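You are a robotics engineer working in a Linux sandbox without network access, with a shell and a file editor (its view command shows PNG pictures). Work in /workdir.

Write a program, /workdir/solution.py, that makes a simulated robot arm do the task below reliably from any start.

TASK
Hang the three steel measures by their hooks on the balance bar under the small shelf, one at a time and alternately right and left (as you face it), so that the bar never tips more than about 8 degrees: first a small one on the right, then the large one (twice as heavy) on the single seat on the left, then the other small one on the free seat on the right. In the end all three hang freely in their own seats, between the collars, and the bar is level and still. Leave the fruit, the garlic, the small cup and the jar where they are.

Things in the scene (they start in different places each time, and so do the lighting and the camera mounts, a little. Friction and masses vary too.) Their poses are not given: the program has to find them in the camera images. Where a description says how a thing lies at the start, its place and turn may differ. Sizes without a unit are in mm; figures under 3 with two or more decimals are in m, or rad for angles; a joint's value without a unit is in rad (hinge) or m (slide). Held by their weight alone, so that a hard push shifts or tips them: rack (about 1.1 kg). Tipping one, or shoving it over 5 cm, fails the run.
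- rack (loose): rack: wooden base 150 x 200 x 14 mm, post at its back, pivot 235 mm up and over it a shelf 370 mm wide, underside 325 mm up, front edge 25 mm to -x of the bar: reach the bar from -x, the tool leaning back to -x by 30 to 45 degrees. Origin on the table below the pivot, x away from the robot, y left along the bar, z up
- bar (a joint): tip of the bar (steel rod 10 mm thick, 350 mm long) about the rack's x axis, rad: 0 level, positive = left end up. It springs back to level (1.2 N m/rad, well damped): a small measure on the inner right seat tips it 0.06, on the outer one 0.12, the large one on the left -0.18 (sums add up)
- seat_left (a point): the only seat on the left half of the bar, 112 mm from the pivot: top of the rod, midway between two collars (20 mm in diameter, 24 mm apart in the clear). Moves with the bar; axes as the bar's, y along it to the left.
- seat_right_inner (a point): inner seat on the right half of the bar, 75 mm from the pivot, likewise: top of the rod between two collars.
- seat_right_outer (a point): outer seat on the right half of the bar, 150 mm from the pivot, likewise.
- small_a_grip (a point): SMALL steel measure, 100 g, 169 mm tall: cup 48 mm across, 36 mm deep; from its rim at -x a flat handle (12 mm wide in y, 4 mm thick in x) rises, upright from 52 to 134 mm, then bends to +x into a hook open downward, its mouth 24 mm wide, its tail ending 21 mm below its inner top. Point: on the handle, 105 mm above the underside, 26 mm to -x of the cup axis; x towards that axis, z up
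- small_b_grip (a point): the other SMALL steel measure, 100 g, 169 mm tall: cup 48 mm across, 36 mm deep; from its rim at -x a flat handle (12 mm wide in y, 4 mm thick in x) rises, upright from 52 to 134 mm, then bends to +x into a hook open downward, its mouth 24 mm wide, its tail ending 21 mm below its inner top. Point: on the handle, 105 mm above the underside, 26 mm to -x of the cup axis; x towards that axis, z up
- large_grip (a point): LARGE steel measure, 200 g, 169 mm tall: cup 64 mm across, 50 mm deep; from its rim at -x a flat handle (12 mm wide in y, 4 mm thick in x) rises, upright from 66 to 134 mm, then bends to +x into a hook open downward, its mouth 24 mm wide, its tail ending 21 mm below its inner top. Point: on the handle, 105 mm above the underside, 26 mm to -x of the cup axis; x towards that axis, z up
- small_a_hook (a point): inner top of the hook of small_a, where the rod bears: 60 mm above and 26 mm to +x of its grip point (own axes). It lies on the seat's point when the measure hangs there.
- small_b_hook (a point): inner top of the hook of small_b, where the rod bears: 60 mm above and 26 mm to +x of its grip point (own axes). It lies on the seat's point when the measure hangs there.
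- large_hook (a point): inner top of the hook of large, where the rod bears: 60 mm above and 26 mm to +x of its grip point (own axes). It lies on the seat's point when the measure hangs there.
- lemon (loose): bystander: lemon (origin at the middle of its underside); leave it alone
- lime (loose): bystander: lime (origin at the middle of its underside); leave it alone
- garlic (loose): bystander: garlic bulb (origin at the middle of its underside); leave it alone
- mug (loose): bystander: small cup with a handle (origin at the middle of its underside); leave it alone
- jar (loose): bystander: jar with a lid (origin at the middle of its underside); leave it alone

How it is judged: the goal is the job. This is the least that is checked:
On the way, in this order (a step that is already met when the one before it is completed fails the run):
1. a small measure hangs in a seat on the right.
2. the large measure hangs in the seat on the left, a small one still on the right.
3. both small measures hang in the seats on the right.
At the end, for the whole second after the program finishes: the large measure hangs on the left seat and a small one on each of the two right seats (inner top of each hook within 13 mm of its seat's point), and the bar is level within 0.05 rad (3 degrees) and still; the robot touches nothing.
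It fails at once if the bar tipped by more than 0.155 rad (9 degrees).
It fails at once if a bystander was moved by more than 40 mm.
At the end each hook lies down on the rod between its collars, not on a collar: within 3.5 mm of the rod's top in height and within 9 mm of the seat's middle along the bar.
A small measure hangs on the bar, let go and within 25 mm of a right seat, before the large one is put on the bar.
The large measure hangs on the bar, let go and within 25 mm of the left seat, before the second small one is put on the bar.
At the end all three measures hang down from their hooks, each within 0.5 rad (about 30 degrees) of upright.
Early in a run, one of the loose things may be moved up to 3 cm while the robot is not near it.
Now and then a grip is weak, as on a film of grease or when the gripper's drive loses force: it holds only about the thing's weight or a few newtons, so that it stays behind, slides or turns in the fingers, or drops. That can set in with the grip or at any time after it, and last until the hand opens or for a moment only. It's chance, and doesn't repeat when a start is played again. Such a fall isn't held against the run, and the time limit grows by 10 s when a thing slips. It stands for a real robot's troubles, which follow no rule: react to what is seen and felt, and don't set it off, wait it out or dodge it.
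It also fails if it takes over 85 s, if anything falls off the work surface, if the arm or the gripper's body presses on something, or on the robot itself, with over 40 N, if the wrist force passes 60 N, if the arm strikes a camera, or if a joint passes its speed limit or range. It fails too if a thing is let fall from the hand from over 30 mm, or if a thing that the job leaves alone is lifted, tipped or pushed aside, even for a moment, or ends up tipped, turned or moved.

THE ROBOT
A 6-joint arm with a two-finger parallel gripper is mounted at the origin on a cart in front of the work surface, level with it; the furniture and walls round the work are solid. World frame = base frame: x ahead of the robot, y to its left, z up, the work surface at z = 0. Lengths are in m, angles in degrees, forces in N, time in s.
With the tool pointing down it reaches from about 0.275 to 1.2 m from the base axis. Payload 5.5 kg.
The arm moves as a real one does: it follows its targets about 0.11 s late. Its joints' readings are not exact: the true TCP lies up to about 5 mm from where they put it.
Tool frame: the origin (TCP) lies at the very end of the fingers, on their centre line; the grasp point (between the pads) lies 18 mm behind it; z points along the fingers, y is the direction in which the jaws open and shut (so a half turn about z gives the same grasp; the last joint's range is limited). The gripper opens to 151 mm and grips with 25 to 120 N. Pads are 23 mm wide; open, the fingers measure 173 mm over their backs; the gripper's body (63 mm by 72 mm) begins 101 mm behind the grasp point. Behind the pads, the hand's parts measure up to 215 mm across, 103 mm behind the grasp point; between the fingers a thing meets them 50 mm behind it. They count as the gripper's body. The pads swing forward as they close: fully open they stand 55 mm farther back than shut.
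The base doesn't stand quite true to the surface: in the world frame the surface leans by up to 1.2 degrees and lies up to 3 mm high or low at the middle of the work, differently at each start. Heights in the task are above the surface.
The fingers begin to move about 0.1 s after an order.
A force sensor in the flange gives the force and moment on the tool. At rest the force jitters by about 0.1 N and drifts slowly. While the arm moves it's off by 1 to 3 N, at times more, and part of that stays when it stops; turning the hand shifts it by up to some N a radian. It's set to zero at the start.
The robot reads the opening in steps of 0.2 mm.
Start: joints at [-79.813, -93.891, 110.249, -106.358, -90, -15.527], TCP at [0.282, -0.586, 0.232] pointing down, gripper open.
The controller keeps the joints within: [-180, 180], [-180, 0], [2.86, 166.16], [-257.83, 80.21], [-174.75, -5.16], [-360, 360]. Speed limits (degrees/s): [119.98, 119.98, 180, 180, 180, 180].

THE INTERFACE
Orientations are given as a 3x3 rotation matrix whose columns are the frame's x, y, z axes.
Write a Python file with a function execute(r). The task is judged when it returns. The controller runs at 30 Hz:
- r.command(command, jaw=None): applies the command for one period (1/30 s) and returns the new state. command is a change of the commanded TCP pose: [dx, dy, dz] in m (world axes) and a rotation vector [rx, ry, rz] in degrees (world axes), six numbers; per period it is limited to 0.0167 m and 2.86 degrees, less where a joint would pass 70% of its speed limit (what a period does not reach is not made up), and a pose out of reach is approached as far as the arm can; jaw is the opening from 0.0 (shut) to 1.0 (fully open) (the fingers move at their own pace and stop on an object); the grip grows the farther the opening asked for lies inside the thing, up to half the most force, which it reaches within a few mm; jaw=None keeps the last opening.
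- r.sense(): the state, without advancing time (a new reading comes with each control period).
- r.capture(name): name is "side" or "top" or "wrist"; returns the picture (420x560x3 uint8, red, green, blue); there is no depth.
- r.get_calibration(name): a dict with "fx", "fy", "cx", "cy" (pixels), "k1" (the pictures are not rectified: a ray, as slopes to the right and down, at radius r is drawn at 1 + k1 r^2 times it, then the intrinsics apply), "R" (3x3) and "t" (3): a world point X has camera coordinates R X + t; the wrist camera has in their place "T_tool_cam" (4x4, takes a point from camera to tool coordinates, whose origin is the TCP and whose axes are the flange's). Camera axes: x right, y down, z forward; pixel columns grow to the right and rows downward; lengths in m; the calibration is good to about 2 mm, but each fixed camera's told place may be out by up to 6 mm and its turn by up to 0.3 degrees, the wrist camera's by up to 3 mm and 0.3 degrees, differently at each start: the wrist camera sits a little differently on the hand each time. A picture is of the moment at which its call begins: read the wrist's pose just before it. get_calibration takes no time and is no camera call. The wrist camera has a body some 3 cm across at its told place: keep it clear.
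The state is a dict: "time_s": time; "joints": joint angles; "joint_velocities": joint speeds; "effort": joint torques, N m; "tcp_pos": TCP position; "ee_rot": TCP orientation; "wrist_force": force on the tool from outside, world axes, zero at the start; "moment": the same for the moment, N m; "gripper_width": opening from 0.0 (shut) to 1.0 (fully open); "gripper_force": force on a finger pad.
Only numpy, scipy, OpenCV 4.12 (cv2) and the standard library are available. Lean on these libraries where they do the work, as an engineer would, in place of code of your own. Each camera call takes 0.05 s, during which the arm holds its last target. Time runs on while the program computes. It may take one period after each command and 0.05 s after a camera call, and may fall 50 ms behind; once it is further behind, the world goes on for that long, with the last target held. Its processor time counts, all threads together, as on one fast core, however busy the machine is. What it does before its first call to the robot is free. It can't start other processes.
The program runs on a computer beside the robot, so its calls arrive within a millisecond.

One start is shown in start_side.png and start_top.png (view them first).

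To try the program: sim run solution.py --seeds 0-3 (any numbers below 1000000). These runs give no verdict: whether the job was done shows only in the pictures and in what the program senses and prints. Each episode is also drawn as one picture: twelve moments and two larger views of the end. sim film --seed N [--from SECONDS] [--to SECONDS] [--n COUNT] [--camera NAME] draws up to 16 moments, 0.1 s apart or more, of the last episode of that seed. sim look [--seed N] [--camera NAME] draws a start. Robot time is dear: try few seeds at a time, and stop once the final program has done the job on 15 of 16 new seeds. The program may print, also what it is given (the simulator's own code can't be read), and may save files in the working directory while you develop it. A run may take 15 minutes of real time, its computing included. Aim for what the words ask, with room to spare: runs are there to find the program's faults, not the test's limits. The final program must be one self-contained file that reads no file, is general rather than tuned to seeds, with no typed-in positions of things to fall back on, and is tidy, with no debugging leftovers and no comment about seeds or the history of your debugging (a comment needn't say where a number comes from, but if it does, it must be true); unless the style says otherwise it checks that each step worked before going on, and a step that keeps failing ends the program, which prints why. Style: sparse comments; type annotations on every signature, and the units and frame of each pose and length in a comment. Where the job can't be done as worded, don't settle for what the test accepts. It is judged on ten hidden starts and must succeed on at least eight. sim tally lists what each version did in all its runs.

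View /workdir/start_side.png

View /workdir/start_top.png

```bash
cd /workdir; ls -la; sim --help; nproc; python3 -c "import numpy,scipy,cv2;print(numpy.__version__,scipy.__version__,cv2.__version__)"; python3 -c "import matplotlib"; python3 -V
```

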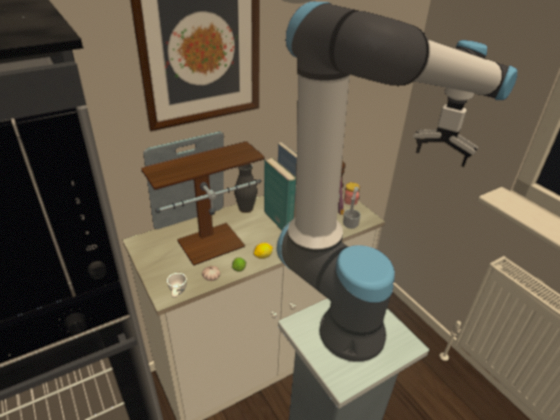

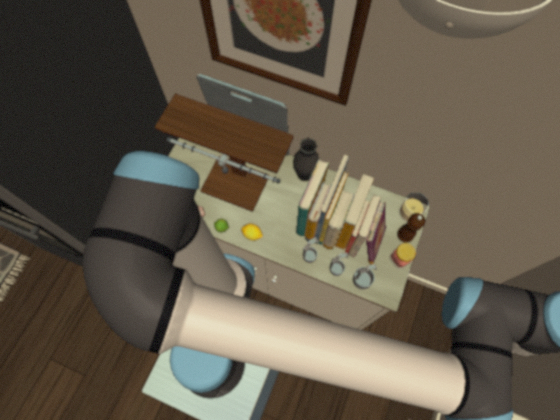

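```text
total 680
drwxr-xr-x  3 agent agent   4096 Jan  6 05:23 .
drwxr-xr-x 23 root  root    4096 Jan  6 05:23 ..
drwxr-xr-x  2 agent agent   4096 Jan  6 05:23 pics
-rw-r--r--  1 agent agent 315719 Jan  1  1970 start_side.png
-rw-r--r--  1 agent agent 363803 Jan  1  1970 start_top.png
usage: sim [-h] {run,look,film,tally} ...

positional arguments:
  {run,look,film,tally}

options:
  -h, --help            show this help message and exit
4
2.3.5 1.16.1 4.12.0
Python 3.13.15
Traceback (most recent call last):
  File "<string>", line 1, in <module>
    import matplotlib
ModuleNotFoundError: No module named 'matplotlib'
```

```bash
cd /workdir; for c in run look film tally; do sim $c --help; done; sim look --seed 1; sim look --seed 2; ls pics
```

```text
usage: sim run [-h] [--seeds SEEDS] [--film] program

positional arguments:
  program

options:
  -h, --help     show this help message and exit
  --seeds SEEDS
  --film
usage: sim look [-h] [--seed SEED] [--camera CAMERA]

options:
  -h, --help       show this help message and exit
  --seed SEED
  --camera CAMERA
usage: sim film [-h] [--seed SEED] [--from START] [--to STOP] [--n N]
                [--camera CAMERA]

options:
  -h, --help       show this help message and exit
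  --seed SEED
  --from START
  --to STOP
  --n N
  --camera CAMERA
usage: sim tally [-h] [program]

positional arguments:
  program

options:
  -h, --help  show this help message and exit
picture: /workdir/pics/look_1.png
picture: /workdir/pics/look_2.png
look_1.png
look_2.png
```

View /workdir/pics/look_1.png

View /workdir/pics/look_2.png

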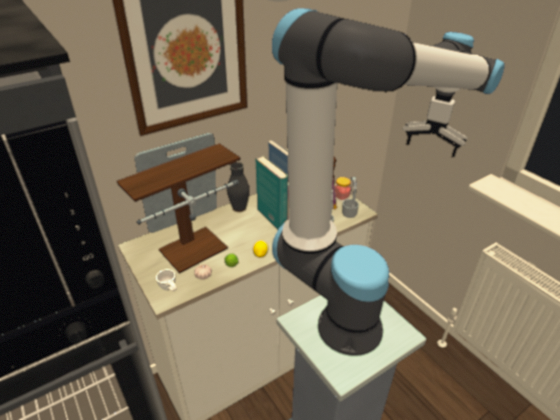

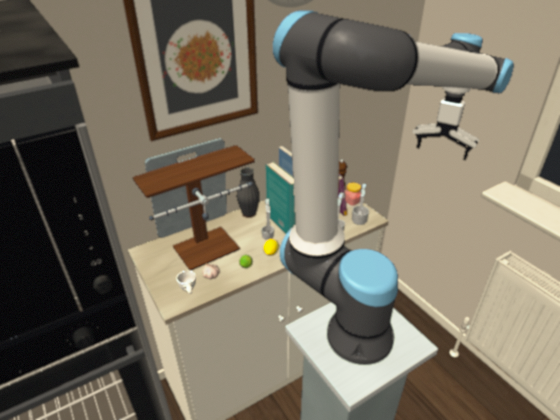

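```bash
cd /workdir; mkdir -p d; cat > p0.py <<'E'
import numpy as np, cv2, pickle
def execute(r):
    np.set_printoptions(precision=4,suppress=True)
    s=r.sense(); print(s)
    for n in ("side","top","wrist"):
        print(n,r.get_calibration(n))
        cv2.imwrite(f"d/p0_{n}.png",r.capture(n)[:,:,::-1])
    pickle.dump({n:r.get_calibration(n) for n in ("side","top","wrist")},open("d/cal0.pk","wb"))
E
sim run p0.py --seeds 0
for s in 1 2 3 4 5 6 7 8; do sim look --seed $s --camera top; done; ls pics
```

```text
seed 0: ran (1.45 s)
  peaks (forces smoothed over 0.04 s; joint_speed as a share of its limit): {'wrist_N': 0.03, 'joint_speed': 0.0}
  printed:
    {'time_s': 0.0, 'joints': array([ -79.8132,  -93.8907,  110.2489, -106.3581,  -90.0001,  -15.5277]), 'joint_velocities': array([ 0.0686, -0.0392, -0.1932, -0.0855, -0.1446, -0.011 ]), 'effort': array([ -0.4135, -39.4563, -47.3388,  -4.562 ,   0.0059,   0.0063]), 'tcp_pos': array([ 0.282 , -0.5856,  0.232 ]), 'ee_rot': array([[ 0.4339, -0.901 , -0.    ],
           [-0.901 , -0.4339,  0.    ],
           [-0.    ,  0.    , -1.    ]]), 'wrist_force': array([0., 0., 0.]), 'moment': array([-0.0001, -0.0009,  0.0005]), 'gripper_force': 0.0, 'gripper_width': 0.9994827586206897}
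    side {'fx': 433.9322709425942, 'fy': 433.9322709425942, 'cx': 270.30518845924087, 'cy': 207.67971412907275, 'k1': -0.032921545028522445, 'R': array([[-0.5329, -0.8458, -0.0238],
           [-0.4852,  0.3285, -0.8103],
           [ 0.6932, -0.4203, -0.5855]]), 't': array([0.2339, 0.3534, 1.2497])}
    top {'fx': 435.95821311730055, 'fy': 435.95821311730055, 'cx': 279.1014921938938, 'cy': 209.0526004844307, 'k1': 0.020803894226453436, 'R': array([[ 0.4592, -0.8883, -0.0085],
           [-0.8251, -0.423 , -0.3746],
           [ 0.3292,  0.179 , -0.9271]]), 't': array([-0.2079,  0.4604,  1.3023])}
    wrist {'fx': 378.4958775951074, 'fy': 378.4958775951074, 'cx': 275.3793177063285, 'cy': 215.07323662540338, 'k1': -0.07871576853983558, 'T_tool_cam': array([[ 0.0004, -0.937 , -0.3495,  0.0952],
           [ 1.    ,  0.0001,  0.0008, -0.0156],
           [-0.0007, -0.3495,  0.937 , -0.2238],
           [ 0.    ,  0.    ,  0.    ,  1.    ]])}
1 run
picture: /workdir/pics/look_3.png
picture: /workdir/pics/look_4.png
picture: /workdir/pics/look_5.png
picture: /workdir/pics/look_6.png
picture: /workdir/pics/look_7.png
picture: /workdir/pics/look_8.png
picture: /workdir/pics/look_9.png
picture: /workdir/pics/look_10.png
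look_1.png
look_10.png
look_2.png
look_3.png
look_4.png
look_5.png
look_6.png
look_7.png
look_8.png
look_9.png
```

```bash
cd /workdir; cat > mont.py <<'E'
import sys,cv2,numpy as np
def mont(fs,out,cols=2,crop=None,sc=1):
    im=[cv2.imread(f) if isinstance(f,str) else f for f in fs]
    if crop: im=[i[crop[1]:crop[3],crop[0]:crop[2]] for i in im]
    im=[cv2.resize(i,None,fx=sc,fy=sc,interpolation=cv2.INTER_CUBIC) for i in im]
    while len(im)%cols: im.append(im[0]*0)
    cv2.imwrite(out,np.vstack([np.hstack(im[i:i+cols]) for i in range(0,len(im),cols)]))
E
python3 -c "
from mont import *
mont([f'pics/look_{i}.png' for i in range(3,11)],'d/m.png',2,(140,70,450,320),2.2)"
```

View /workdir/d/m.png

View /workdir/d/p0_wrist.png

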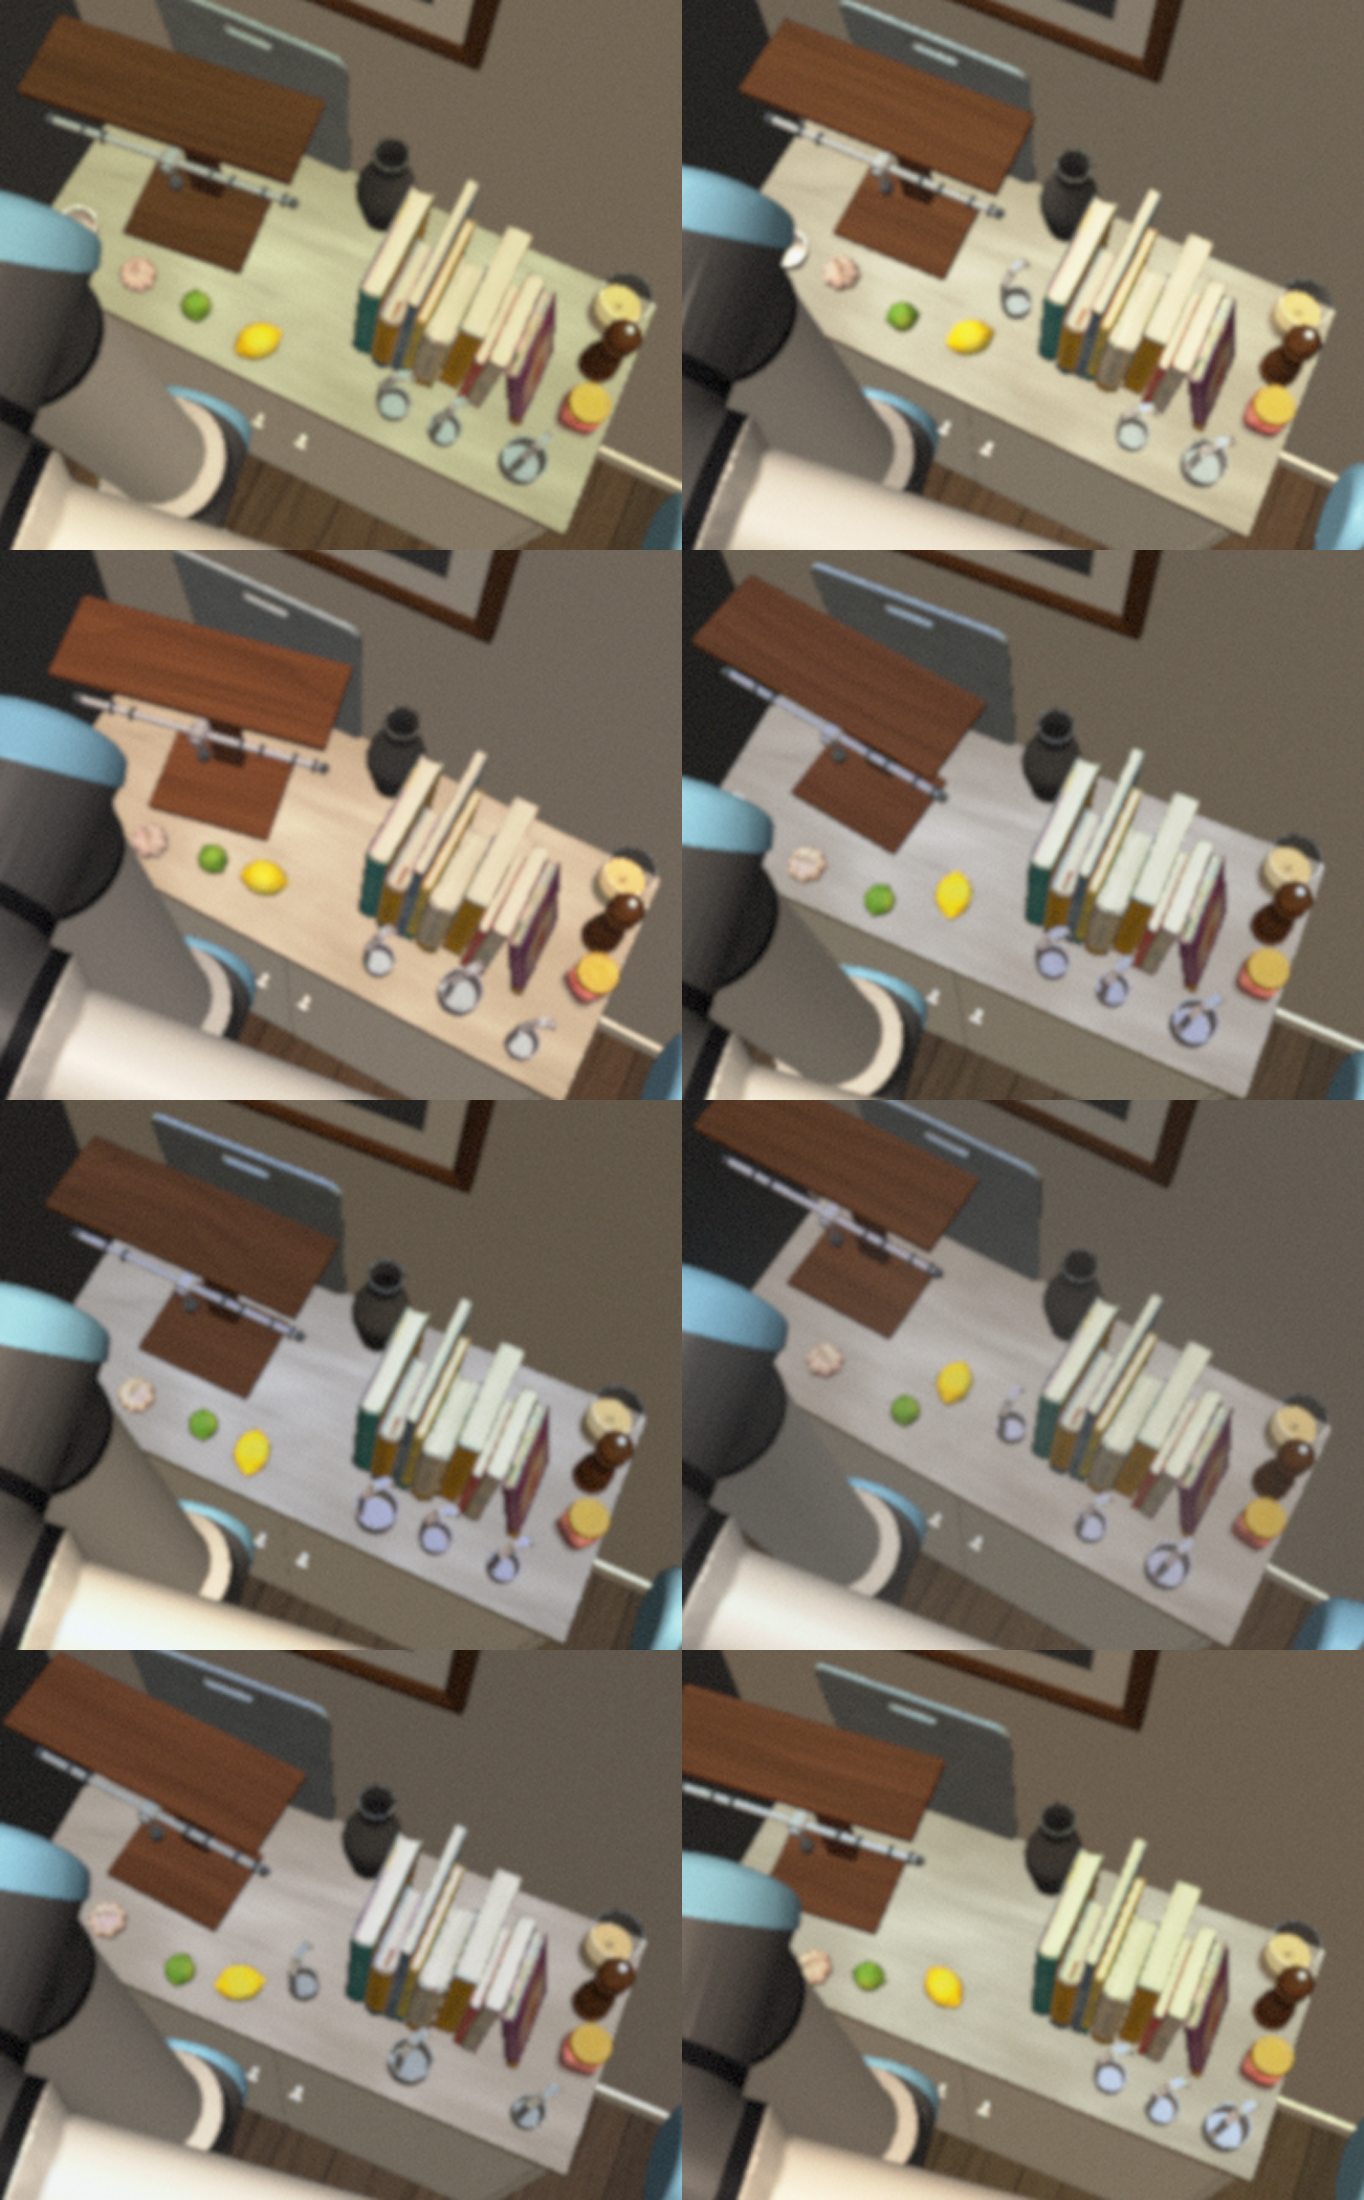

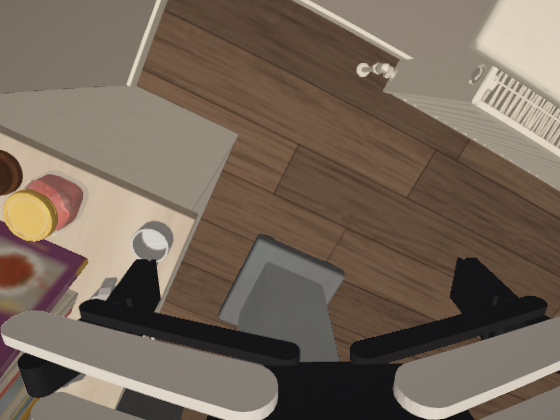

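```bash
cd /workdir; cat > ortho.py <<'E'
import pickle,cv2,numpy as np
c=pickle.load(open('d/cal0.pk','rb'))
def proj(c,X):
    P=X@c['R'].T+c['t']; u=P[...,:2]/P[...,2:]; u=u*(1+c['k1']*(u**2).sum(-1,keepdims=True))
    return u*[c['fx'],c['fy']]+[c['cx'],c['cy']]
out=[]
for n,z in (('top',0),('top',.235),('side',0)):
    im=cv2.imread(f'd/p0_{n}.png')
    xs=1.1-np.arange(800)*.001; ys=.7-np.arange(1300)*.001
    X=np.stack(np.broadcast_arrays(xs[:,None],ys[None],z),-1)
    uv=proj(c[n],X).astype('f4'); o=cv2.remap(im,uv,None,cv2.INTER_CUBIC)
    for i in range(0,800,100): cv2.line(o,(0,i),(1300,i),(0,255,0)); cv2.putText(o,f'{xs[i]:.1f}',(0,i+12),0,.5,(0,255,255))
    for i in range(0,1300,100): cv2.line(o,(i,0),(i,800),(0,255,0)); cv2.putText(o,f'{ys[i]:.1f}',(i,790),0,.5,(0,255,255))
    out.append(o); print(n,-c[n]['R'].T@c[n]['t'])
cv2.imwrite('d/m.png',np.vstack(out))
E
python3 ortho.py
```

View /workdir/d/m.png

```text
top [ 0.04661468 -0.22313865  1.37807718]
top [ 0.04661468 -0.22313865  1.37807718]
side [-0.57024025  0.60697245  1.02361634]
```

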